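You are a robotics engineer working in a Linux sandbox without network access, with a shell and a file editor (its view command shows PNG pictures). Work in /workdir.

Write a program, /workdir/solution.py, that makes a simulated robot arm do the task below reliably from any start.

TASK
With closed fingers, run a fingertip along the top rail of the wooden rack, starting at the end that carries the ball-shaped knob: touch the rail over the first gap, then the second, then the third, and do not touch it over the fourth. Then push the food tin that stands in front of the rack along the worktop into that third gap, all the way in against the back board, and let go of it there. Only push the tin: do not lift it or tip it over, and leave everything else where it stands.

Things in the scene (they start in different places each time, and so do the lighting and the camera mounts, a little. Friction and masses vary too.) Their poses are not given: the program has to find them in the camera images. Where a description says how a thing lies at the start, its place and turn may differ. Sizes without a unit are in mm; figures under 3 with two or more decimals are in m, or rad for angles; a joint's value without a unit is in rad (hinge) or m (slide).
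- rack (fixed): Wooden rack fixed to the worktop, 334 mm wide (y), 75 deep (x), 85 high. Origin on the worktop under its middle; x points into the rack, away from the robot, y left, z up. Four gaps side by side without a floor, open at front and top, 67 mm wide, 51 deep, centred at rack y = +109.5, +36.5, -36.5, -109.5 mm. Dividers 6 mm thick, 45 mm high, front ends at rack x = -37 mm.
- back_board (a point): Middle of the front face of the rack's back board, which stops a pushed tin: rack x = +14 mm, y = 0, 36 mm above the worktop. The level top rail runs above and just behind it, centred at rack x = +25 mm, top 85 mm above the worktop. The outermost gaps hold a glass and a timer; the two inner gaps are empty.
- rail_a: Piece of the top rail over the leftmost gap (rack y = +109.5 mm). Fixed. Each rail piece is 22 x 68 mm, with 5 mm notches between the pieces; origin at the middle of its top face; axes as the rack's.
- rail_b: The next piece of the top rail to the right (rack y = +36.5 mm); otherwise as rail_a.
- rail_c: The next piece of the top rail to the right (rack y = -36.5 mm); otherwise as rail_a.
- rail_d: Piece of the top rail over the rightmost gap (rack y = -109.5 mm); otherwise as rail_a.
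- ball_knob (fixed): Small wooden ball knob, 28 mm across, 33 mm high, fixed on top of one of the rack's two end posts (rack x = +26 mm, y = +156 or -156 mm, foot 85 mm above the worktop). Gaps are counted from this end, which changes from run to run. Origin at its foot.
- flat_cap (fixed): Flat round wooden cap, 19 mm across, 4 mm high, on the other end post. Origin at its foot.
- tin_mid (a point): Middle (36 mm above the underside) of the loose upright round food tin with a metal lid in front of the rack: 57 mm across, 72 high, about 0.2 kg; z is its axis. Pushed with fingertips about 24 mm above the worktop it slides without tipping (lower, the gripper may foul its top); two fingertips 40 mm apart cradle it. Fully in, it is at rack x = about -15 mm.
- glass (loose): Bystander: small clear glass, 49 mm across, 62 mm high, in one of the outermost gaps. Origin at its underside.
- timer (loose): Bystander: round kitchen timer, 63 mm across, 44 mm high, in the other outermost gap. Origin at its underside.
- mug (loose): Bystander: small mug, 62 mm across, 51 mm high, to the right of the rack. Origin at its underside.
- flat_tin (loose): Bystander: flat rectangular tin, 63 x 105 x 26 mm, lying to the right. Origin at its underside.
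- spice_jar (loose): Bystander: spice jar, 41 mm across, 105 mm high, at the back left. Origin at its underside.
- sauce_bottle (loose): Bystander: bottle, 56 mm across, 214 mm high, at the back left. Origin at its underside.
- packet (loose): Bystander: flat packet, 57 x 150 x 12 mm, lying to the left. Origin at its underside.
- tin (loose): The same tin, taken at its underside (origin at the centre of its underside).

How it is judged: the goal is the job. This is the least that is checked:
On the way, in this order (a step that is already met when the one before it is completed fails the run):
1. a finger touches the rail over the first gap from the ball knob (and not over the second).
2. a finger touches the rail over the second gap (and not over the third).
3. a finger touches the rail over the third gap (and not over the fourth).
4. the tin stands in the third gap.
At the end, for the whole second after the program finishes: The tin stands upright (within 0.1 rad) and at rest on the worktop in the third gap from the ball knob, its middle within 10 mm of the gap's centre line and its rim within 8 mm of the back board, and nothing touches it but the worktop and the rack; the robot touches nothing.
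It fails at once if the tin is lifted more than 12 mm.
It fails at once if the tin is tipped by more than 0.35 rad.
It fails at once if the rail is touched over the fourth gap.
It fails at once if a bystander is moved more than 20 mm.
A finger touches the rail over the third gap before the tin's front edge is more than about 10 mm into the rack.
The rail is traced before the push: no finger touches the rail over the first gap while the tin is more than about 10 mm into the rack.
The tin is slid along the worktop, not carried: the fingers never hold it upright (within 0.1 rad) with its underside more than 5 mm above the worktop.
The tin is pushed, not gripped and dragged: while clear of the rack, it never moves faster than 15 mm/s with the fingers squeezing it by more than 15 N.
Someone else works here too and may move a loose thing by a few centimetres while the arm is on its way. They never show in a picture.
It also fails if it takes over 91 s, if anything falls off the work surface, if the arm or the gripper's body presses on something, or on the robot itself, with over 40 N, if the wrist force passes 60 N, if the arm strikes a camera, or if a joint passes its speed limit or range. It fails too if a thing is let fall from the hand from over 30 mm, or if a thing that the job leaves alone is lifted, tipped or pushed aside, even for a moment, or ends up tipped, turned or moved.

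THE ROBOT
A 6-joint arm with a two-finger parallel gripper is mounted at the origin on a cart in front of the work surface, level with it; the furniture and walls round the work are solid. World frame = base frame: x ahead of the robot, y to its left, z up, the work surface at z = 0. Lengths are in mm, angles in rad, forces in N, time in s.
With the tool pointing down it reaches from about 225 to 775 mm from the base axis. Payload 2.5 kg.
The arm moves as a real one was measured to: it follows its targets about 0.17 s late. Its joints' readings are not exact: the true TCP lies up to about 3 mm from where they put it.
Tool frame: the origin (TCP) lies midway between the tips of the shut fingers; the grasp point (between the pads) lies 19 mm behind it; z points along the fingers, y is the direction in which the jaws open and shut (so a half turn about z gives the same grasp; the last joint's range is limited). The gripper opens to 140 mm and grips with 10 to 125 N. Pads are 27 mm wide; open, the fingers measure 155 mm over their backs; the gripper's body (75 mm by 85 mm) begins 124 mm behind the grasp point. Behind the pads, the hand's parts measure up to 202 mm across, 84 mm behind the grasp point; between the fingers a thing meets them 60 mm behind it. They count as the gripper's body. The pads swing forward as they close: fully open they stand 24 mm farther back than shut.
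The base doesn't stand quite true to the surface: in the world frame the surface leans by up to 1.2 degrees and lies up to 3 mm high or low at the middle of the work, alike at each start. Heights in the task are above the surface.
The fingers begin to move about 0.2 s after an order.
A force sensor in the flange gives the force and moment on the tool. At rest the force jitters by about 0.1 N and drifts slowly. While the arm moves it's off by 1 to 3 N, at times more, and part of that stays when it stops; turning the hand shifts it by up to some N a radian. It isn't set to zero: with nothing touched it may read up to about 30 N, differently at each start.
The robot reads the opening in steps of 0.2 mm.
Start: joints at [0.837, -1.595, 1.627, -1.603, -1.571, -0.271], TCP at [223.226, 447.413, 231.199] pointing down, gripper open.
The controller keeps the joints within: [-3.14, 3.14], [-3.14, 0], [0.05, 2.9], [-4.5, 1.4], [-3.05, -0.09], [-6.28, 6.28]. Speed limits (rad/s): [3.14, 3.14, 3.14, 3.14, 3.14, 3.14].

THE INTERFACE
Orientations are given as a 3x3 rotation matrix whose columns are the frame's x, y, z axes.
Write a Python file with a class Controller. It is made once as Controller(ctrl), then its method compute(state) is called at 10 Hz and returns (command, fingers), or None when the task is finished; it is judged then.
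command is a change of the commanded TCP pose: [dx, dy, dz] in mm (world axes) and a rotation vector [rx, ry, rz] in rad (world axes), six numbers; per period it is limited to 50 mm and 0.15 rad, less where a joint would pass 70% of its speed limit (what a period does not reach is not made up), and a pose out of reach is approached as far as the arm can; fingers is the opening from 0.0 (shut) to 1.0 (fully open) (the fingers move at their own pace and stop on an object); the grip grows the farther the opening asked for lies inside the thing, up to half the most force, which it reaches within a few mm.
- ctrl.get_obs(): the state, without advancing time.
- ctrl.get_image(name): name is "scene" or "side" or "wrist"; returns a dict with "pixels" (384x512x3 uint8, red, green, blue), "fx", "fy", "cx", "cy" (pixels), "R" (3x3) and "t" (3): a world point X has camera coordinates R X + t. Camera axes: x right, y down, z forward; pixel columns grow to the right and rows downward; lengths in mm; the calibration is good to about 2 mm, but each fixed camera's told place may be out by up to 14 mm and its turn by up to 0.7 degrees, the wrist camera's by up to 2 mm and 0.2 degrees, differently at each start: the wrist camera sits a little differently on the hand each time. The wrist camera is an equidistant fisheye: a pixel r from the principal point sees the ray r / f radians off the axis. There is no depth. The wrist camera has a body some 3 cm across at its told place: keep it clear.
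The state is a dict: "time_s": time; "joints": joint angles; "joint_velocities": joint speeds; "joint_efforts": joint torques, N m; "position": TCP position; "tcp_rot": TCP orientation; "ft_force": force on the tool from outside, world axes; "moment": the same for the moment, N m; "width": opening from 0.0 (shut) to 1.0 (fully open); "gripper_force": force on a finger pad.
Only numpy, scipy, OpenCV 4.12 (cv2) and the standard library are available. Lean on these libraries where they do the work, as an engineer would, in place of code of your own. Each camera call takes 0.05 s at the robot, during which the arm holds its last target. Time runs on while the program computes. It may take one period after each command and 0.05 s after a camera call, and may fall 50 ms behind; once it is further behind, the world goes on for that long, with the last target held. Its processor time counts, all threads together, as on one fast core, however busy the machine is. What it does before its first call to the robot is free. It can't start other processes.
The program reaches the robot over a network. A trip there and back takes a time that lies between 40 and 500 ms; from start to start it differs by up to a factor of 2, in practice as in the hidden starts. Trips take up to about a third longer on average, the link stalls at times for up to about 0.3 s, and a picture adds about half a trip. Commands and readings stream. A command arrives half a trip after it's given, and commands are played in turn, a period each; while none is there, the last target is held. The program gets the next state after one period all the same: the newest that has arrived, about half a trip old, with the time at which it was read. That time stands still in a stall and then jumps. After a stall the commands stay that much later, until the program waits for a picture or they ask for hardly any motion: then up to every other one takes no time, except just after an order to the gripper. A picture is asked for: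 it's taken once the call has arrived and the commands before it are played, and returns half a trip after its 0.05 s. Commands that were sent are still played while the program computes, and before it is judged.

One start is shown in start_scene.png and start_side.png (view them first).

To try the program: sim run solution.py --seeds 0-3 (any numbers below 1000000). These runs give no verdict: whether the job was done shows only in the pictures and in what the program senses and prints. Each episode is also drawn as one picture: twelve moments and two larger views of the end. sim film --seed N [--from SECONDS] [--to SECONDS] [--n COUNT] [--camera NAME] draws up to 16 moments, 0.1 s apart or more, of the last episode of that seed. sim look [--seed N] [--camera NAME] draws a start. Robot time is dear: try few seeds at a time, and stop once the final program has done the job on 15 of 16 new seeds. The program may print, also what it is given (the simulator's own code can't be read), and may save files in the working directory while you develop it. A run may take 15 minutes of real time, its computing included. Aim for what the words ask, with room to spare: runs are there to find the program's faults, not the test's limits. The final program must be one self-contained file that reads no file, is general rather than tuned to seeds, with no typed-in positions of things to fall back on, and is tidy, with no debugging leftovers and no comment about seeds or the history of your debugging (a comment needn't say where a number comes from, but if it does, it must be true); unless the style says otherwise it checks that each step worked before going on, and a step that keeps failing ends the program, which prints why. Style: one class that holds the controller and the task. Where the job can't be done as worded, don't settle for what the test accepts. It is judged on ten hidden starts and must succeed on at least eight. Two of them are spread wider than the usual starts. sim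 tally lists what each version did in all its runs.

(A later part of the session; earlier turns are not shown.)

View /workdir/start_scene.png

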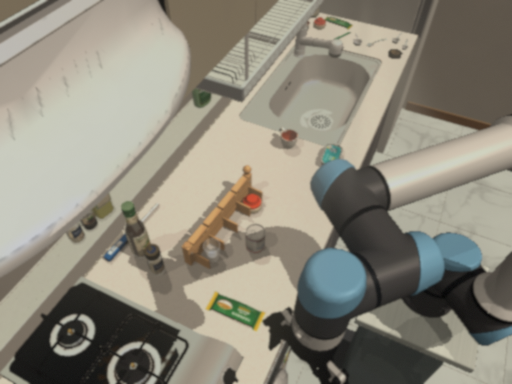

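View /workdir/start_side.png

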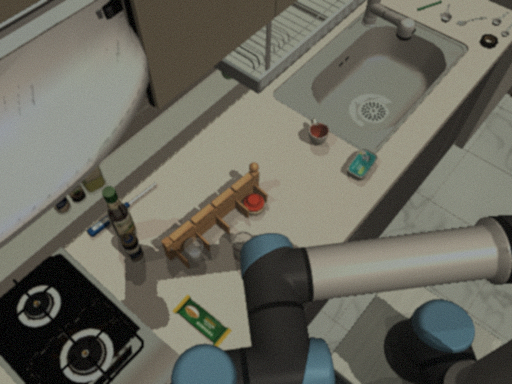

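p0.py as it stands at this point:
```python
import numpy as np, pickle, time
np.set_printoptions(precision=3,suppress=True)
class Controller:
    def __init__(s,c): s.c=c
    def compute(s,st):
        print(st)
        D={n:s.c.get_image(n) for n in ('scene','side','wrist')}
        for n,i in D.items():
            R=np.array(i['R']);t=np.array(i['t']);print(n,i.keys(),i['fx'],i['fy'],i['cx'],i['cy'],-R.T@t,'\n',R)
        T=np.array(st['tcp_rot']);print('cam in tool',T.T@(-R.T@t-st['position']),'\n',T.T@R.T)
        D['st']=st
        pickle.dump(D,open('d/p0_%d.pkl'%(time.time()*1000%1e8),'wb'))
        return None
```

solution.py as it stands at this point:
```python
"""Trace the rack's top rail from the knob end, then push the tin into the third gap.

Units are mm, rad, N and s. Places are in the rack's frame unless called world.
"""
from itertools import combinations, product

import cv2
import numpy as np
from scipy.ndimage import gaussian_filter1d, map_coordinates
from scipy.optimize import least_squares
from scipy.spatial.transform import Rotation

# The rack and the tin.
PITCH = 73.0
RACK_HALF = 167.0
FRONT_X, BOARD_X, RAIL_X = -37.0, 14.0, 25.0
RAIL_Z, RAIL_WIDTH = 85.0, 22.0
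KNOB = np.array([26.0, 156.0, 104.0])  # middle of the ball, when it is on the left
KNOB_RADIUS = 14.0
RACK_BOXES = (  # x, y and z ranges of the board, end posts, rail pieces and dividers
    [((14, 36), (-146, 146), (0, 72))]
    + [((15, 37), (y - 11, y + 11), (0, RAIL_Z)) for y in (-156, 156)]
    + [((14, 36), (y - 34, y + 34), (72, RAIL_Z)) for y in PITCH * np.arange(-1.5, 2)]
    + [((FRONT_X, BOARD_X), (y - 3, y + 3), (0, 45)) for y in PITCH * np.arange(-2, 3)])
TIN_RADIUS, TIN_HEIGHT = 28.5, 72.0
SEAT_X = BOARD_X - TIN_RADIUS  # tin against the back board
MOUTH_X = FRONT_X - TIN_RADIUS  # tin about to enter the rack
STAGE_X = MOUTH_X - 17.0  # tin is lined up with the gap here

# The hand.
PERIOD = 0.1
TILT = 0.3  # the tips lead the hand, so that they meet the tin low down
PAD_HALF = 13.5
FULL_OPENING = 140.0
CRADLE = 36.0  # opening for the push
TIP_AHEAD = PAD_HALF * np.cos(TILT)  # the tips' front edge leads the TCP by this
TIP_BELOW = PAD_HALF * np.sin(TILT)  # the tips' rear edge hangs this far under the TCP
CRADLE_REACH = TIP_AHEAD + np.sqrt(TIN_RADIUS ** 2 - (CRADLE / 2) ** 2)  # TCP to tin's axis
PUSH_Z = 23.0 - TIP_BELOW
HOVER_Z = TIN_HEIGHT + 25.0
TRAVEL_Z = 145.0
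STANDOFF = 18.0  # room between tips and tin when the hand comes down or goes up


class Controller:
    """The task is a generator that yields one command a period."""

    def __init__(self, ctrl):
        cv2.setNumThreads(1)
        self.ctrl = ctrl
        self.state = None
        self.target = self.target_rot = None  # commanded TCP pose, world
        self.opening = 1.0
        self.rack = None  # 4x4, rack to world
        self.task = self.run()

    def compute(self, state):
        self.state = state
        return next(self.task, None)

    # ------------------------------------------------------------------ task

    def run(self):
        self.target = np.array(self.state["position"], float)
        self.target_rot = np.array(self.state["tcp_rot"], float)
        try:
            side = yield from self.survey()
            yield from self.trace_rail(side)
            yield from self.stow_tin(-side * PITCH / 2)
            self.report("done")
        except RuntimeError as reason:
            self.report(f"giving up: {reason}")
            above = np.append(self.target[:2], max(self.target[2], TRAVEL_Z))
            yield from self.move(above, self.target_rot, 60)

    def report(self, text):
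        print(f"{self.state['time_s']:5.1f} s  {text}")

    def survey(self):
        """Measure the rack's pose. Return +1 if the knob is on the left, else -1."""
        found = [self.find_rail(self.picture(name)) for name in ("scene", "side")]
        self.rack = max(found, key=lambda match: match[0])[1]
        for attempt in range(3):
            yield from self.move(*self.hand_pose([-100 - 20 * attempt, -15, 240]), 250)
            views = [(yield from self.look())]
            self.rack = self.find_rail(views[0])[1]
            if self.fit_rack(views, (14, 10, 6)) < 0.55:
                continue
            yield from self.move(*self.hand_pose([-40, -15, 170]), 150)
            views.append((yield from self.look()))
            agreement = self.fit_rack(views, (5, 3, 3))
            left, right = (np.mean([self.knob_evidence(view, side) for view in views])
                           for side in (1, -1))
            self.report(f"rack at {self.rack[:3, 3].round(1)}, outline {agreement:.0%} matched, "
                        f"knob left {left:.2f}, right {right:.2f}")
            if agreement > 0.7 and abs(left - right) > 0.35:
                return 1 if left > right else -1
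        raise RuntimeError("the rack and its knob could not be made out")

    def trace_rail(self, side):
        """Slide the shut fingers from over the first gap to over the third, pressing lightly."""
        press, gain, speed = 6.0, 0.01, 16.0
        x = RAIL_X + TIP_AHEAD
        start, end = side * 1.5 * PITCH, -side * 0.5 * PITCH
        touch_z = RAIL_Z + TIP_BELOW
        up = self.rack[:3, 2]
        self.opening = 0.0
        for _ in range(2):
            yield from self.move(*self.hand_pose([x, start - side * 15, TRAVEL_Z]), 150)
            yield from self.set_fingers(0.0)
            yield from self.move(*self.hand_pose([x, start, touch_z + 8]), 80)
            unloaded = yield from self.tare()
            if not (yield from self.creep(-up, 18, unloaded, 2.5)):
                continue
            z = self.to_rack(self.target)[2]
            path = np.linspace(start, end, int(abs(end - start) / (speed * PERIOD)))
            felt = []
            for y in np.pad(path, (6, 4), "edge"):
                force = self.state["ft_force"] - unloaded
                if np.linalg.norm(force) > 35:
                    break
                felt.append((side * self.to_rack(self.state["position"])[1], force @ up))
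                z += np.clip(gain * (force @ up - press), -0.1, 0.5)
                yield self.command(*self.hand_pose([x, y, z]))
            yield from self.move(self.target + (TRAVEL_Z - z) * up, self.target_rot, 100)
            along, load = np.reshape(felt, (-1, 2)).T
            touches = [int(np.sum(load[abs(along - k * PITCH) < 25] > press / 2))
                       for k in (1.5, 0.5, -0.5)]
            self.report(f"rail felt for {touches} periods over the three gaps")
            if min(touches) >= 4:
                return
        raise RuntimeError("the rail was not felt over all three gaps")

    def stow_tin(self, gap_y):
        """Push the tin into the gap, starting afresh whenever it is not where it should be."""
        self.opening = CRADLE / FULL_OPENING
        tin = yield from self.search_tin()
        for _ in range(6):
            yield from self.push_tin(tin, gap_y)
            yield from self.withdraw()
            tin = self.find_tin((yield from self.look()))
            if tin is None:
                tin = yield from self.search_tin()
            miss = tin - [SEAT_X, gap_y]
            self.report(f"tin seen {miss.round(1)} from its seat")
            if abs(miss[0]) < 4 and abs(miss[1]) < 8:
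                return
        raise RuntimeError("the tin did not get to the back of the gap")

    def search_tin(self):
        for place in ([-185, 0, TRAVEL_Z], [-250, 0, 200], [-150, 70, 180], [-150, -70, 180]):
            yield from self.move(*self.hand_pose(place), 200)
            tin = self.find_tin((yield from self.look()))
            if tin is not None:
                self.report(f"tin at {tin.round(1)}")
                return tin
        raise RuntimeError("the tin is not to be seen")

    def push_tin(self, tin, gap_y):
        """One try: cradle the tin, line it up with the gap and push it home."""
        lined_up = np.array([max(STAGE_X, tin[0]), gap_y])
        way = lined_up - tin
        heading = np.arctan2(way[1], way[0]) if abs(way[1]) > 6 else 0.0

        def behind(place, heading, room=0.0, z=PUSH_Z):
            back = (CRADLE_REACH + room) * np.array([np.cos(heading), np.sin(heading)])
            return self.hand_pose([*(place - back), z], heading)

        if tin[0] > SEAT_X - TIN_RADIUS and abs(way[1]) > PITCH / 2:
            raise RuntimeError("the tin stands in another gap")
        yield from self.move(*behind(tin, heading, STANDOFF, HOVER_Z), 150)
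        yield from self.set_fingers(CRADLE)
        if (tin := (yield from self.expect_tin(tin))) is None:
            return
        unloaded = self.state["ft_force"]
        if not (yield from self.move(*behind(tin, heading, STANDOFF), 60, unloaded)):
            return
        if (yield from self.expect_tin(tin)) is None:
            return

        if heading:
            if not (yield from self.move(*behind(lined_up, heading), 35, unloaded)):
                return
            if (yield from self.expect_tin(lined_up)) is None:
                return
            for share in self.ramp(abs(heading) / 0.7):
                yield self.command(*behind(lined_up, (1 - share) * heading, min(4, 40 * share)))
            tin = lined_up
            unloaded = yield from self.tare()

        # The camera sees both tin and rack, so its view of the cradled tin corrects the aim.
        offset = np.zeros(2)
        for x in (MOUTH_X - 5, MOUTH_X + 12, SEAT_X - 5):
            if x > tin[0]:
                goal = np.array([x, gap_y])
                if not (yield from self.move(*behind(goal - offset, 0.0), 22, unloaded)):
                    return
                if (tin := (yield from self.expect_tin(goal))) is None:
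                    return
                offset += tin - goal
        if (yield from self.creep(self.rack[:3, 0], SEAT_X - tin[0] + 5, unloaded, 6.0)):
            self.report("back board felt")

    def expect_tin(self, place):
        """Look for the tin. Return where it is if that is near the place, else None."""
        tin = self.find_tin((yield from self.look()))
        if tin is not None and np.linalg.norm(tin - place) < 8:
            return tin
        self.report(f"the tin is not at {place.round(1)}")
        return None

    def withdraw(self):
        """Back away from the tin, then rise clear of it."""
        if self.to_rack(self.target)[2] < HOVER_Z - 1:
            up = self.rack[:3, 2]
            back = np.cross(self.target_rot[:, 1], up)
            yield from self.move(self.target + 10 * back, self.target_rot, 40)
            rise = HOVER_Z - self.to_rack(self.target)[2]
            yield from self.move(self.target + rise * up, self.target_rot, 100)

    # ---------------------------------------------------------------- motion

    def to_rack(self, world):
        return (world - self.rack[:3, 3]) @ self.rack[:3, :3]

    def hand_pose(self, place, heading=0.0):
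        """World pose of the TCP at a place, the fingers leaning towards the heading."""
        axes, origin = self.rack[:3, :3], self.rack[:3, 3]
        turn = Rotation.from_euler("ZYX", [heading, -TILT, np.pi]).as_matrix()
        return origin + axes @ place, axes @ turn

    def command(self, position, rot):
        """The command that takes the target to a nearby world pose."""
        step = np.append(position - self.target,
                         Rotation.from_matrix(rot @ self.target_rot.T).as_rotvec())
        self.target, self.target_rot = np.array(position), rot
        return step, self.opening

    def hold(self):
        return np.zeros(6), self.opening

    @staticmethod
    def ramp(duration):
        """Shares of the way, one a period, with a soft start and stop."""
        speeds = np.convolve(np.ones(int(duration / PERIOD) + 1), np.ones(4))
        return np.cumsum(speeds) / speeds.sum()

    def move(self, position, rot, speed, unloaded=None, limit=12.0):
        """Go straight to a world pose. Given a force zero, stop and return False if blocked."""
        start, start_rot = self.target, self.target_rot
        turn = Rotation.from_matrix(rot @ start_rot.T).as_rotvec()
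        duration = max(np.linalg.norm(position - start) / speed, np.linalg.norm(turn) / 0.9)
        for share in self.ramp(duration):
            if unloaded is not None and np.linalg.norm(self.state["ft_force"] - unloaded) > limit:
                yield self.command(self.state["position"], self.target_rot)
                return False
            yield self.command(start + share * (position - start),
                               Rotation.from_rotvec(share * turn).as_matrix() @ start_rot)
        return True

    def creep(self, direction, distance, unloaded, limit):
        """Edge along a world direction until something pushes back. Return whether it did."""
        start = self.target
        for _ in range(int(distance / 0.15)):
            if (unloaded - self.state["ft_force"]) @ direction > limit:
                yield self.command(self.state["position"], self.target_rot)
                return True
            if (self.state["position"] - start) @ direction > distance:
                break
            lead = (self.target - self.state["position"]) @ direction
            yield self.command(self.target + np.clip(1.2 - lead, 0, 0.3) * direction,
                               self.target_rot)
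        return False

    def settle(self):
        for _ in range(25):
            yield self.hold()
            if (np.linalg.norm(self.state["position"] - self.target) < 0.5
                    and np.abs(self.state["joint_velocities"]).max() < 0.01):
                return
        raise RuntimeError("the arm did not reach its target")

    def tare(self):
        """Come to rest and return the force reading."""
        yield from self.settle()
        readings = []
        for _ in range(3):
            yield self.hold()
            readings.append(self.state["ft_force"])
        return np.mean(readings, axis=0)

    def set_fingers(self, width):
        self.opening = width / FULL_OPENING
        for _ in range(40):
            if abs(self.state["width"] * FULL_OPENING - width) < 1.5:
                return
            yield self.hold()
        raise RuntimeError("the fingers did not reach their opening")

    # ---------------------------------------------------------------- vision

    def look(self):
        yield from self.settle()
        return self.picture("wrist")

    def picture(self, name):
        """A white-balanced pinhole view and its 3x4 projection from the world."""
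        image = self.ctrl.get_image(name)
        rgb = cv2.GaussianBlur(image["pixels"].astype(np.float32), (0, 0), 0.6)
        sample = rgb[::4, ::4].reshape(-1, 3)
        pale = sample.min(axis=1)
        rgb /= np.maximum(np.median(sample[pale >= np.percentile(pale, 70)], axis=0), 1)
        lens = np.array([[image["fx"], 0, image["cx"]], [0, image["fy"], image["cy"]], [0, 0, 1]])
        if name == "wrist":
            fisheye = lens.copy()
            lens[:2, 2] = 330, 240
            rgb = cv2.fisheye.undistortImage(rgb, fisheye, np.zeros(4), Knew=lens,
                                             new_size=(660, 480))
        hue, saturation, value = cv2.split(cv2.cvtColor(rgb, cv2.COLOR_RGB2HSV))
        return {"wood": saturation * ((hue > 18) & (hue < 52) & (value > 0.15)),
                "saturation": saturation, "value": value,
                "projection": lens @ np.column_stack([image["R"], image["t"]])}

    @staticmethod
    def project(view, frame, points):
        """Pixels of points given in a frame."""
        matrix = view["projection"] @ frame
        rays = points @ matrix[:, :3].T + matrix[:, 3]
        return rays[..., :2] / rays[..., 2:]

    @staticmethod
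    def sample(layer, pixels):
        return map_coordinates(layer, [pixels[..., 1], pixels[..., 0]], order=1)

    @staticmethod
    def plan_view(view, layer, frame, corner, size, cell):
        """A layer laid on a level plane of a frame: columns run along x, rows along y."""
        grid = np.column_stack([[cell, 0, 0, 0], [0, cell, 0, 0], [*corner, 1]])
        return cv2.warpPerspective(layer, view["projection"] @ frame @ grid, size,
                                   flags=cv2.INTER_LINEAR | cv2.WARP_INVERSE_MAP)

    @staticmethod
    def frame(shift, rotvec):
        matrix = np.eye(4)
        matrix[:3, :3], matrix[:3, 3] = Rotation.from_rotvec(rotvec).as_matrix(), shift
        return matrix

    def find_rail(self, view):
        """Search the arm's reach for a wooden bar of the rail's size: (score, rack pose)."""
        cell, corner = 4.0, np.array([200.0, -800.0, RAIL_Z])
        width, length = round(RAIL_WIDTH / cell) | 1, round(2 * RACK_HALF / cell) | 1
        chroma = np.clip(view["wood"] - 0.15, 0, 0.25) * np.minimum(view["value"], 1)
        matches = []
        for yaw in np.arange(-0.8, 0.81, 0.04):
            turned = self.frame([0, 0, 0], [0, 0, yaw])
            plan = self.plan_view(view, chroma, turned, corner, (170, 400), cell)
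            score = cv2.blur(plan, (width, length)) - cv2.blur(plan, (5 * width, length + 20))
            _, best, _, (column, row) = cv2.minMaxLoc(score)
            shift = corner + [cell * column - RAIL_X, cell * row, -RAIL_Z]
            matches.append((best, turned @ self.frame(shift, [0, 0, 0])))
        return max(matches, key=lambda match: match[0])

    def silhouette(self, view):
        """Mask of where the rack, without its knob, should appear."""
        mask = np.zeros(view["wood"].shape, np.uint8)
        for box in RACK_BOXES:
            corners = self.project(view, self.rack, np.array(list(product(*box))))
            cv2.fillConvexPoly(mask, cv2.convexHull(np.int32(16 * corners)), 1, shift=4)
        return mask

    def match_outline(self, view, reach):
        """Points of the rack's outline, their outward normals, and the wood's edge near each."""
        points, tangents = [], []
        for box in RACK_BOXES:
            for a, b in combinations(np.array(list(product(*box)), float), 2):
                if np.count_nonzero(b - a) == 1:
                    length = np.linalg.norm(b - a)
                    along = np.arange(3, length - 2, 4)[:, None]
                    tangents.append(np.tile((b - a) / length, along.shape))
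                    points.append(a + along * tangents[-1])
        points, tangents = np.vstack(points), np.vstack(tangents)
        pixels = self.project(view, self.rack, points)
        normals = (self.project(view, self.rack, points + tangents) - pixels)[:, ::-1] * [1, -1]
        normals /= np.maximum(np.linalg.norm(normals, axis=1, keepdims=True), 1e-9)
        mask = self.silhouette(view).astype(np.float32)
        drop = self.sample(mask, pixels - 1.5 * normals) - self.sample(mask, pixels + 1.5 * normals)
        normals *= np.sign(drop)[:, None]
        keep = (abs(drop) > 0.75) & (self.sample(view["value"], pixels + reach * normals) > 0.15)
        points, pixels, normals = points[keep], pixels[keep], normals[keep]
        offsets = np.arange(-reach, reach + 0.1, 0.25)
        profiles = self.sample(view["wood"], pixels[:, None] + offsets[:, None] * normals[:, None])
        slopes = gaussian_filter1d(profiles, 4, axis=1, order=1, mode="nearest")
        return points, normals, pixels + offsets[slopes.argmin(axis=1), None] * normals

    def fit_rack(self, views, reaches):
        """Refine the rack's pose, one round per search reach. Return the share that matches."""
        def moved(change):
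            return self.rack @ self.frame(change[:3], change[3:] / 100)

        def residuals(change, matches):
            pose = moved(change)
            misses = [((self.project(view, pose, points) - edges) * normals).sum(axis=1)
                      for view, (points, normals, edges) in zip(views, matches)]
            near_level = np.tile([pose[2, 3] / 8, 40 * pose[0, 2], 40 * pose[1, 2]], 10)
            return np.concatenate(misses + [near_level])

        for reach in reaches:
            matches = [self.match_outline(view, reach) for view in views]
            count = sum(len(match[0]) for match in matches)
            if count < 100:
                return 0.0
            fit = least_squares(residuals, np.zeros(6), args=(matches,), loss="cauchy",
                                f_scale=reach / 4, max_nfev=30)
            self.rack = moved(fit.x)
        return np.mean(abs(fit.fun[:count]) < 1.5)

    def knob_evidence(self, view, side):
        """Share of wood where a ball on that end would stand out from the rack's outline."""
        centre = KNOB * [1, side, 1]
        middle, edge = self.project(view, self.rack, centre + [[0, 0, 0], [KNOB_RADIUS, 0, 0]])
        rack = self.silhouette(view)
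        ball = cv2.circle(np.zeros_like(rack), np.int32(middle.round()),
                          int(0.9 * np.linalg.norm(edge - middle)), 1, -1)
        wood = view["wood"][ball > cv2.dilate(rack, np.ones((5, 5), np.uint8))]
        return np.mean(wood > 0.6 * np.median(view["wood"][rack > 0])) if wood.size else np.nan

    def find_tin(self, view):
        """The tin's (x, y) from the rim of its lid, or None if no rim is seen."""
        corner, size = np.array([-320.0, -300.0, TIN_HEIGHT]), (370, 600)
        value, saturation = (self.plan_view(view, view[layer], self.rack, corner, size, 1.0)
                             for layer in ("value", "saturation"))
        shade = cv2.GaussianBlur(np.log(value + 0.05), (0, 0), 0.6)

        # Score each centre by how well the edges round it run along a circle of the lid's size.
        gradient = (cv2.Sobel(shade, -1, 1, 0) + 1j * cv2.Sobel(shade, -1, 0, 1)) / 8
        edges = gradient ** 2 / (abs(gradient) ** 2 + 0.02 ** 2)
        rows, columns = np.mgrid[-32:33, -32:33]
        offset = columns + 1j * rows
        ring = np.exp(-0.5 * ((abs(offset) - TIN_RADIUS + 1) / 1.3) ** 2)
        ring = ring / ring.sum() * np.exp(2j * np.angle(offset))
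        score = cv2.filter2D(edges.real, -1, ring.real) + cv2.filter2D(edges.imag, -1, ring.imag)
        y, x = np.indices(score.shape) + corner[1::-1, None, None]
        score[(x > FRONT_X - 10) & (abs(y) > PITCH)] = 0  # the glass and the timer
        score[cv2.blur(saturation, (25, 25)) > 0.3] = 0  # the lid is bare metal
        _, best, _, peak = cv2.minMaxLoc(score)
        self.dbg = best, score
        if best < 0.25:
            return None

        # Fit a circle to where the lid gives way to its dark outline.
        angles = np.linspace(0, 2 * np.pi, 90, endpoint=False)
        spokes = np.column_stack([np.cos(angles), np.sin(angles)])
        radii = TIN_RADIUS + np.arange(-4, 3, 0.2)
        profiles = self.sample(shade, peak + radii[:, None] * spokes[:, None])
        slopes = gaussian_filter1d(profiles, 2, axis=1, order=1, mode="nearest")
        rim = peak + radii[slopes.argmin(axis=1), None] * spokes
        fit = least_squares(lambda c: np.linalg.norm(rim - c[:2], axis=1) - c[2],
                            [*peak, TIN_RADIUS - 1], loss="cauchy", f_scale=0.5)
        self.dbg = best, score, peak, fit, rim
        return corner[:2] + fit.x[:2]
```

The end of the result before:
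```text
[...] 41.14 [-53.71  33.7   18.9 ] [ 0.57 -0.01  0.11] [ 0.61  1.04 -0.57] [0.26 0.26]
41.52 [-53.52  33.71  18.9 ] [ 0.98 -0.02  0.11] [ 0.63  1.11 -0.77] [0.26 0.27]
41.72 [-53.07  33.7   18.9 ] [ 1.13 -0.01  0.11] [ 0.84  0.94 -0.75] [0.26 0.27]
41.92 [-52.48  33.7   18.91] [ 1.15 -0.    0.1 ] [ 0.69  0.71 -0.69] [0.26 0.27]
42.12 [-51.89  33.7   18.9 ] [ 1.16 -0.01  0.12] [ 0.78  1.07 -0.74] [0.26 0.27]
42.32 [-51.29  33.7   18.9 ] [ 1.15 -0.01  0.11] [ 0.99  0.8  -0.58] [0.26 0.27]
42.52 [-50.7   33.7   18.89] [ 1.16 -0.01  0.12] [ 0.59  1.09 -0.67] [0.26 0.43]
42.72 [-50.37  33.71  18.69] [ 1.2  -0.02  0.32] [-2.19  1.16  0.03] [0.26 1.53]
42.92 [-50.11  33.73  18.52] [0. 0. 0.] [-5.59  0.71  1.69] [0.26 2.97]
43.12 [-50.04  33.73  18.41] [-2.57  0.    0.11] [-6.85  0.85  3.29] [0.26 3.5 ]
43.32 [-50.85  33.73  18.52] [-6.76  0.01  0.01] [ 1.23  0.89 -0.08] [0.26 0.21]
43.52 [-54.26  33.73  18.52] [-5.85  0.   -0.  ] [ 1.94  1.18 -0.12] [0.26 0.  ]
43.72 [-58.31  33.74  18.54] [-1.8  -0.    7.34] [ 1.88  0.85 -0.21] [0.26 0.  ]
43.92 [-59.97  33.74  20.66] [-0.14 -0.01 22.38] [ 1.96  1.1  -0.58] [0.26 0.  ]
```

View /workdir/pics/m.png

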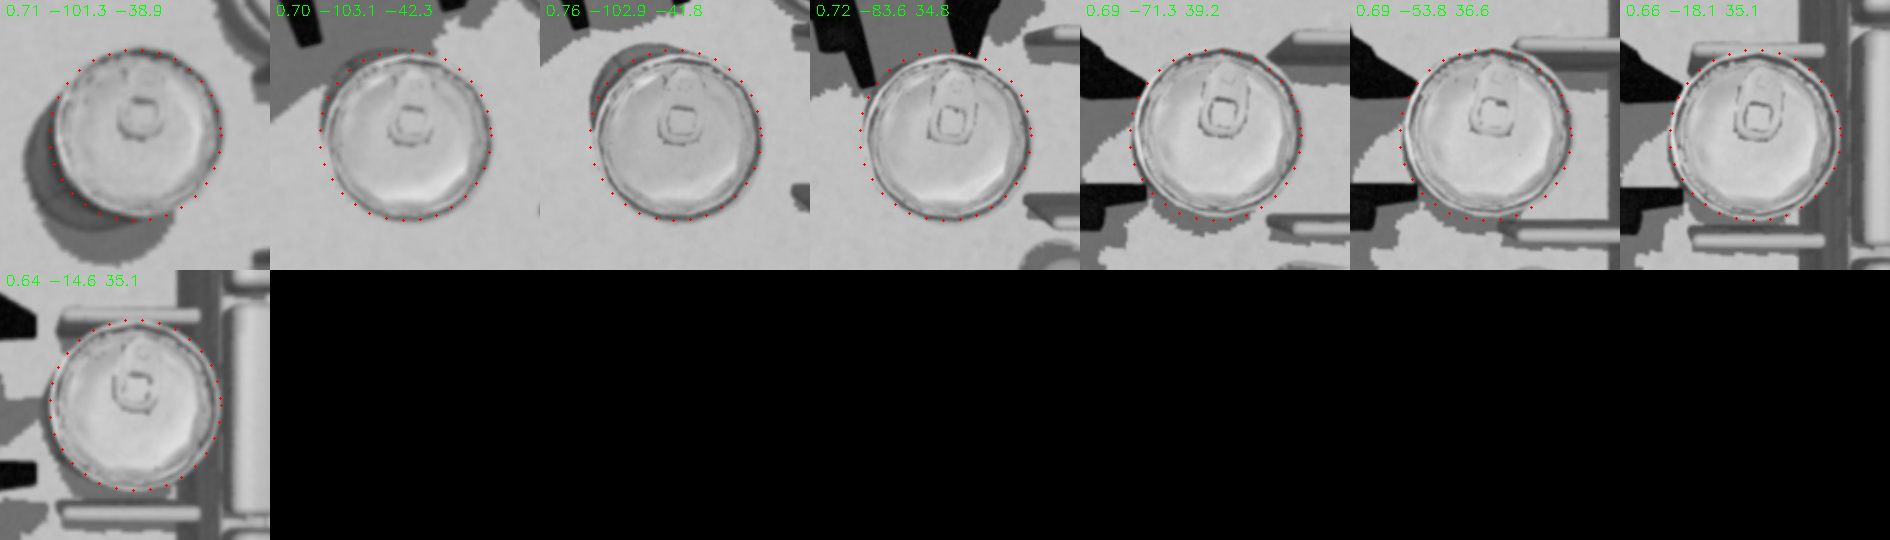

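```bash
cd /workdir; python3 - <<'E'
s=open('solution.py').read()
a=s.index('    def trace_rail');b=s.index('    def stow_tin')
s=s[:a]+'''    def trace_rail(self, side):
        """Set the shut fingers on the rail over the first gap and slide them to the third."""
        x = RAIL_X + TIP_AHEAD  # the tips' rear edge runs down the middle of the rail
        start, end = side * 1.5 * PITCH, -side * 0.5 * PITCH
        up = self.rack[:3, 2]
        self.opening = 0.0
        for _ in range(2):
            yield from self.move(*self.hand_pose([x, start - side * 15, TRAVEL_Z]), 150)
            yield from self.set_fingers(0.0)
            yield from self.move(*self.hand_pose([x, start, TOUCH_Z + 8]), 80)
            unloaded = yield from self.tare()
            idle_pad = self.state["gripper_force"]
            traced = ((yield from self.creep(-up, 16, unloaded, 2.5))
                      and (yield from self.slide(end, unloaded, idle_pad)))
            yield from self.rise(TRAVEL_Z)
            if traced:
                self.report("rail felt from the first gap to the third")
                return
            self.report("lost touch with the rail")
        raise RuntimeError("the rail could not be traced")

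    def slide(self, end, unloaded, idle_pad):
        """Follow the rail to y = end, advancing only while a pad feels it. Return success."""
        press, gain, speed = 4.5, 0.025, 16.0
        x, y, z = self.to_rack(self.target)
        for _ in range(int((abs(end - y) / speed + 6) / PERIOD)):
            force = self.state["ft_force"] - unloaded
            if np.linalg.norm(force) > 30 or z < TOUCH_Z - 8:
                break
            if self.state["gripper_force"] - idle_pad < 0.5:
                z -= 0.15
            elif abs(self.to_rack(self.state["position"])[1] - end) < 4:
                return True
            else:
                y += np.clip(end - y, -speed * PERIOD, speed * PERIOD)
                z += gain * (force @ self.rack[:3, 2] - press)
            yield self.command(*self.hand_pose([x, y, z]))
        return False

'''+s[b:]
a=s.index('    def push_tin');b=s.index('    def expect_tin')
s=s[:a]+'''    def push_tin(self, tin, gap_y):
        """One try: come down behind the tin, line it up with the gap and push it home."""
        lined_up = np.array([max(STAGE_X, tin[0]), gap_y])
        ahead, across = lined_up - tin
        off_line = abs(across) > 6
        if tin[0] > MOUTH_X and abs(across) > PITCH / 2:
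            raise RuntimeError("the tin is caught in another gap")
        # The cradle also holds a slanting push, and turning less keeps the hand off the rack.
        heading = 0.7 * np.arctan2(across, ahead) if off_line else 0.0

        yield from self.move(*self.cradle_pose(tin, heading, STANDOFF, HOVER_Z), 150)
        yield from self.set_fingers(CRADLE)
        if (tin := (yield from self.expect_tin(tin))) is None:
            return
        if (yield from self.step_to(tin, heading, 50, STANDOFF)) is None:
            return
        if off_line:
            for place in (tin, lined_up):
                if (yield from self.step_to(place, heading, 35)) is None:
                    return
            for share in self.ramp(abs(heading) / 0.7):
                room = min(4, 40 * share)
                yield self.command(*self.cradle_pose(lined_up, (1 - share) * heading, room))
            yield from self.settle()
            tin = lined_up

        # The camera measured both tin and rack, so its view of the cradled tin corrects the aim.
        offset = np.zeros(2)
        for x in (MOUTH_X - 5, MOUTH_X + 12, SEAT_X - 5):
            if x > tin[0]:
                goal = np.array([x, gap_y])
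                if (tin := (yield from self.step_to(goal - offset, 0.0, 22))) is None:
                    return
                offset += tin - goal
        unloaded = yield from self.tare()
        if (yield from self.creep(self.rack[:3, 0], STANDOFF + 10, unloaded, 4.0)):
            self.report("the tin has come to a stop")

    def step_to(self, place, heading, speed, room=0.0):
        """Take the cradle to a place. Return the tin's place, or None if blocked or it is lost."""
        if (yield from self.move(*self.cradle_pose(place, heading, room), speed, limit=10.0)):
            return (yield from self.expect_tin(place))
        self.report("the fingers are blocked")
        return None

'''+s[b:]
s=s.replace('''            up = self.rack[:3, 2]
            back = np.cross(self.target_rot[:, 1], up)
            yield from self.move(self.target + 10 * back, self.target_rot, 40)
            rise = HOVER_Z - self.to_rack(self.target)[2]
            yield from self.move(self.target + rise * up, self.target_rot, 100)
''','''            back = np.cross(self.target_rot[:, 1], self.rack[:3, 2])
            yield from self.move(self.target + 12 * back, self.target_rot, 40)
            yield from self.rise(HOVER_Z)
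''')
s=s.replace('''    def command(self, position, rot):''','''    def cradle_pose(self, tin, heading, room=0.0, z=PUSH_Z):
        """World pose that cradles a tin at (x, y), or stands back from it by some room."""
        back = (CRADLE_REACH + room) * np.array([np.cos(heading), np.sin(heading)])
        return self.hand_pose([*(tin - back), z], heading)

    def command(self, position, rot):''')
s=s.replace('''speed, unloaded=None, limit=12.0):
        """Go straight to a world pose. Given a force zero, stop and return False if blocked."""
        start, start_rot = self.target, self.target_rot
''','''speed, limit=np.inf):
        """Go straight to a world pose. Stop and return False if the force changes by the limit."""
        start, start_rot, unloaded = self.target, self.target_rot, self.state["ft_force"]
''').replace("if unloaded is not None and np.linalg","if np.linalg")
s=s.replace('''    def creep(self''','''    def rise(self, z):
        lift = (z - self.to_rack(self.target)[2]) * self.rack[:3, 2]
        yield from self.move(self.target + lift, self.target_rot, 100)

    def creep(self''')
s=s.replace("PUSH_Z = 23","TOUCH_Z = RAIL_Z + TIP_BELOW\nPUSH_Z = 23").replace("TIN_HEIGHT + 25.0","TIN_HEIGHT + 20.0")
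open('solution.py','w').write(s)
d=open('dbg.txt').read()
d=d.replace("    def compute(s,st):","""    def fit_rack(s,V,r):
        a=Base.fit_rack(s,V,r); print('      fit',round(a,2),s.rack[:3,3].round(1),Rotation.from_matrix(s.rack[:3,:3]).as_euler('ZYX',degrees=True).round(2)); s.find_tin(V[-1]); return a
    def compute(s,st):""")
open('dbg.txt','w').write(d)
E
cat solution.py dbg.txt > dev.py; sim run dev.py --seeds 11-15
```

```text
seed 11: ran (45.77 s, 0.07 s of it while the program computed)
  peaks (forces smoothed over 0.04 s; joint_speed as a share of its limit): {'wrist_N': 10.59, 'joint_speed': 0.39}
  printed:
          fit 0.91 [544.1  23.1   0.6] [-10.18  -0.92  -0.56]
          tin 3.05 [-113.     8.5] tcp [-110.5  -12.9  241.1]
          fit 0.91 [543.2  23.9   1.7] [-10.14  -0.62  -0.41]
          tin 4.8167 [-111.6    8.8] tcp [-39.9 -15.2 168.7]
      4.8 s  rack at [543.2  23.9   1.7], outline 91% matched, knob left 1.00, right 0.00
     21.9 s  rail felt from the first gap to the third
          tin 23.9167 [-113.4    9.2] tcp [-185.   -0.  145.]
     23.9 s  tin at [-113.4    9.2]
          tin 25.8167 [-114.6   11.3] tcp [-154.5   42.7   92. ]
          tin 28.2167 [-115.1   11.5] tcp [-155.7   44.8   19. ]
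          tin 29.6167 [-115.2   10.4] tcp [-141.7   33.4   19. ]
          tin 32.1167 [-85.6 -37.4] tcp [-109.6  -14.4   19. ]
          tin 35.6167 [-72.6 -38.6] tcp [-105.5  -36.5   19. ]
          tin 37.3167 [-53.6 -36.7] tcp [-86.4 -34.4  19. ]
          tin 39.7167 [-17.9 -34.9] tcp [-52.3 -34.2  19. ]
     42.0 s  the tin has come to a stop
          tin 44.2167 [-17.6 -35.3] tcp [-61.  -34.1  92. ]
     44.2 s  tin seen [-3.1  1.2] from its seat
     44.2 s  done
    d/r_18473.pkl
seed 12: ran (45.17 s, 0.12 s of it while the program computed)
  peaks (forces smoothed over 0.04 s; joint_speed as a share of its limit): {'wrist_N': 10.96, 'joint_speed': 0.5}
  printed:
          fit 0.89 [536.3 -31.7   2.6] [-6.95 -1.15 -0.08]
          tin 3.1667 [-99.8  80.6] tcp [-100.8  -14.9  239.4]
          fit 0.9 [535.7 -31.2   3.3] [-6.95 -0.95 -0.14]
          tin 4.8917 [-199.3  145.8] tcp [-39.9 -15.6 169.2]
      4.9 s  rack at [535.7 -31.2   3.3], outline 90% matched, knob left 0.00, right 0.99
     22.0 s  rail felt from the first gap to the third
          tin 23.9917 [-100.3   83.2] tcp [-185.   -0.  145.]
     24.0 s  tin at [-100.3   83.2]
          tin 25.9417 [-100.2   86. ] tcp [-135.4  122.9   92. ]
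          tin 28.1917 [-101.    85.6] tcp [-135.3  125.7   19. ]
          tin 29.5417 [-100.2   85.2] tcp [-123.4  112.2   19. ]
          tin 31.8917 [-81.8  38.2] tcp [-105.7   62.7   19. ]
          tin 35.5417 [-70.5  37.4] tcp [-105.5   36.5   19. ]
          tin 37.0833 [-53.7  36.7] tcp [-88.5  35.6  19. ]
          tin 39.4333 [-18.   35.7] tcp [-54.3  35.4  19. ]
     41.6 s  the tin has come to a stop
          tin 43.6833 [-16.7  38.2] tcp [-63.1  35.4  92. ]
     43.7 s  tin seen [-2.2  1.7] from its seat
     43.7 s  done
    d/r_93218.pkl
seed 13: ran (46.8 s, 0.12 s of it while the program computed)
  peaks (forces smoothed over 0.04 s; joint_speed as a share of its limit): {'wrist_N': 10.03, 'joint_speed': 0.46}
  printed:
          fit 0.92 [525.7  41.2   2.9] [-5.3  -1.2  -0.27]
          tin 3.0417 [-101.6   94.6] tcp [-112.5  -16.7  239.4]
          fit 0.92 [524.5  41.9   4.1] [-5.27 -0.87 -0.28]
          tin 4.8167 [-17.2 -26.4] tcp [-39.8 -15.5 168.5]
      4.8 s  rack at [524.5  41.9   4.1], outline 92% matched, knob left 0.00, right 0.99
     22.5 s  rail felt from the first gap to the third
          tin 24.4667 [-103.    94.3] tcp [-185.    0.  145.]
     24.5 s  tin at [-103.    94.3]
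          tin 26.6667 [-104.2   99.1] tcp [-137.6  134.5   92. ]
          tin 29.0583 [-105.4   98.9] tcp [-138.8  139.3   19. ]
          tin 30.4583 [-104.5   99. ] tcp [-127.   125.6   19. ]
          tin 33.1583 [-82.6  38. ] tcp [-105.3   63.    19. ]
          tin 36.8583 [-71.2  36.1] tcp [-105.5   36.5   19. ]
          tin 38.55 [-53.8  36.7] tcp [-87.8  36.9  19. ]
          tin 40.95 [-17.8  35.6] tcp [-53.5  36.7  19. ]
     43.0 s  the tin has come to a stop
          tin 45.25 [-15.5  39.1] tcp [-63.   36.7  92. ]
     45.2 s  tin seen [-1.   2.6] from its seat
     45.2 s  done
    d/r_74537.pkl
seed 14: ran (46.48 s, 0.07 s of it while the program computed)
  peaks (forces smoothed over 0.04 s; joint_speed as a share of its limit): {'wrist_N': 13.22, 'joint_speed': 0.44}
  printed:
          fit 0.92 [ 512.7 -146.4    2.2] [ 7.08 -0.64 -0.42]
          tin 3.7167 [-100.    10.7] tcp [-92.7 -14.1 238.8]
          fit 0.91 [ 512.4 -146.     2. ] [ 7.11 -0.19 -0.31]
          tin 5.3583 [-98.   11.1] tcp [-41.1 -15.  169.9]
      5.4 s  rack at [ 512.4 -146.     2. ], outline 91% matched, knob left 1.00, right 0.00
     21.9 s  rail felt from the first gap to the third
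          tin 23.9333 [-101.6   11. ] tcp [-185.   -0.  145.]
     23.9 s  tin at [-101.6   11. ]
          tin 26.0167 [-100.    11.8] tcp [-137.2   50.1   92. ]
          tin 28.3917 [-100.3   11.8] tcp [-135.6   51.    19. ]
          tin 29.7667 [-100.    11.9] tcp [-123.5   37.7   19. ]
          tin 32.05 [-81.9 -34.3] tcp [-106.1  -10.6   19. ]
          tin 35.625 [-69.9 -35.2] tcp [-105.5  -36.5   19. ]
          tin 37.2 [-53.2 -36.5] tcp [-89.1 -37.8  19. ]
          tin 39.5833 [-18.8 -36.8] tcp [-55.4 -37.8  19. ]
     42.8 s  the tin has come to a stop
          tin 44.9583 [-13.5 -36.9] tcp [-61.1 -37.8  92. ]
     45.0 s  tin seen [ 1.  -0.4] from its seat
     45.0 s  done
    d/r_83931.pkl
seed 15: ran (44.13 s, 0.12 s of it while the program computed)
  peaks (forces smoothed over 0.04 s; joint_speed as a share of its limit): {'wrist_N': 8.3, 'joint_speed': 0.33}
  printed:
          fit 0.88 [566.1 152.8   1.4] [-9.64 -0.7   0.02]
          tin 2.475 [-99.6  -3.7] tcp [-116.5  -12.9  240.1]
          fit 0.92 [565.2 153.1   2.2] [-9.64 -0.39 -0.04]
          tin 4.1 [-97.7  -5.5] tcp [-40.  -15.4 169. ]
      4.1 s  rack at [565.2 153.1   2.2], outline 92% matched, knob left 0.99, right 0.00
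     21.7 s  rail felt from the first gap to the third
          tin 23.6083 [-101.1   -6.7] tcp [-185.    0.  145.]
     23.6 s  tin at [-101.1   -6.7]
          tin 25.3667 [-99.6  -5.5] tcp [-141.3   27.8   92. ]
          tin 27.7167 [-100.    -6.1] tcp [-139.8   29.    19. ]
          tin 29.075 [-99.6  -6.6] tcp [-126.1   17.3   19. ]
          tin 30.925 [-81.1 -34.4] tcp [-109.   -13.7   19. ]
          tin 34.2833 [-70.3 -34.4] tcp [-105.5  -36.5   19. ]
          tin 35.7417 [-54.8 -35.4] tcp [-88.7 -38.6  19. ]
          tin 38.0917 [-17.4 -35.8] tcp [-53.4 -39.7  19. ]
     40.5 s  the tin has come to a stop
          tin 42.65 [-14.1 -37.2] tcp [-61.6 -39.7  92. ]
     42.6 s  tin seen [ 0.4 -0.7] from its seat
     42.6 s  done
    d/r_10894.pkl
seed 11 drawn, picture: /workdir/pics/film_11_11.png
seed 12 drawn, picture: /workdir/pics/film_11_12.png
seed 13 drawn, picture: /workdir/pics/film_11_13.png
seed 14 drawn, picture: /workdir/pics/film_11_14.png
seed 15 drawn, picture: /workdir/pics/film_11_15.png
5 run
```

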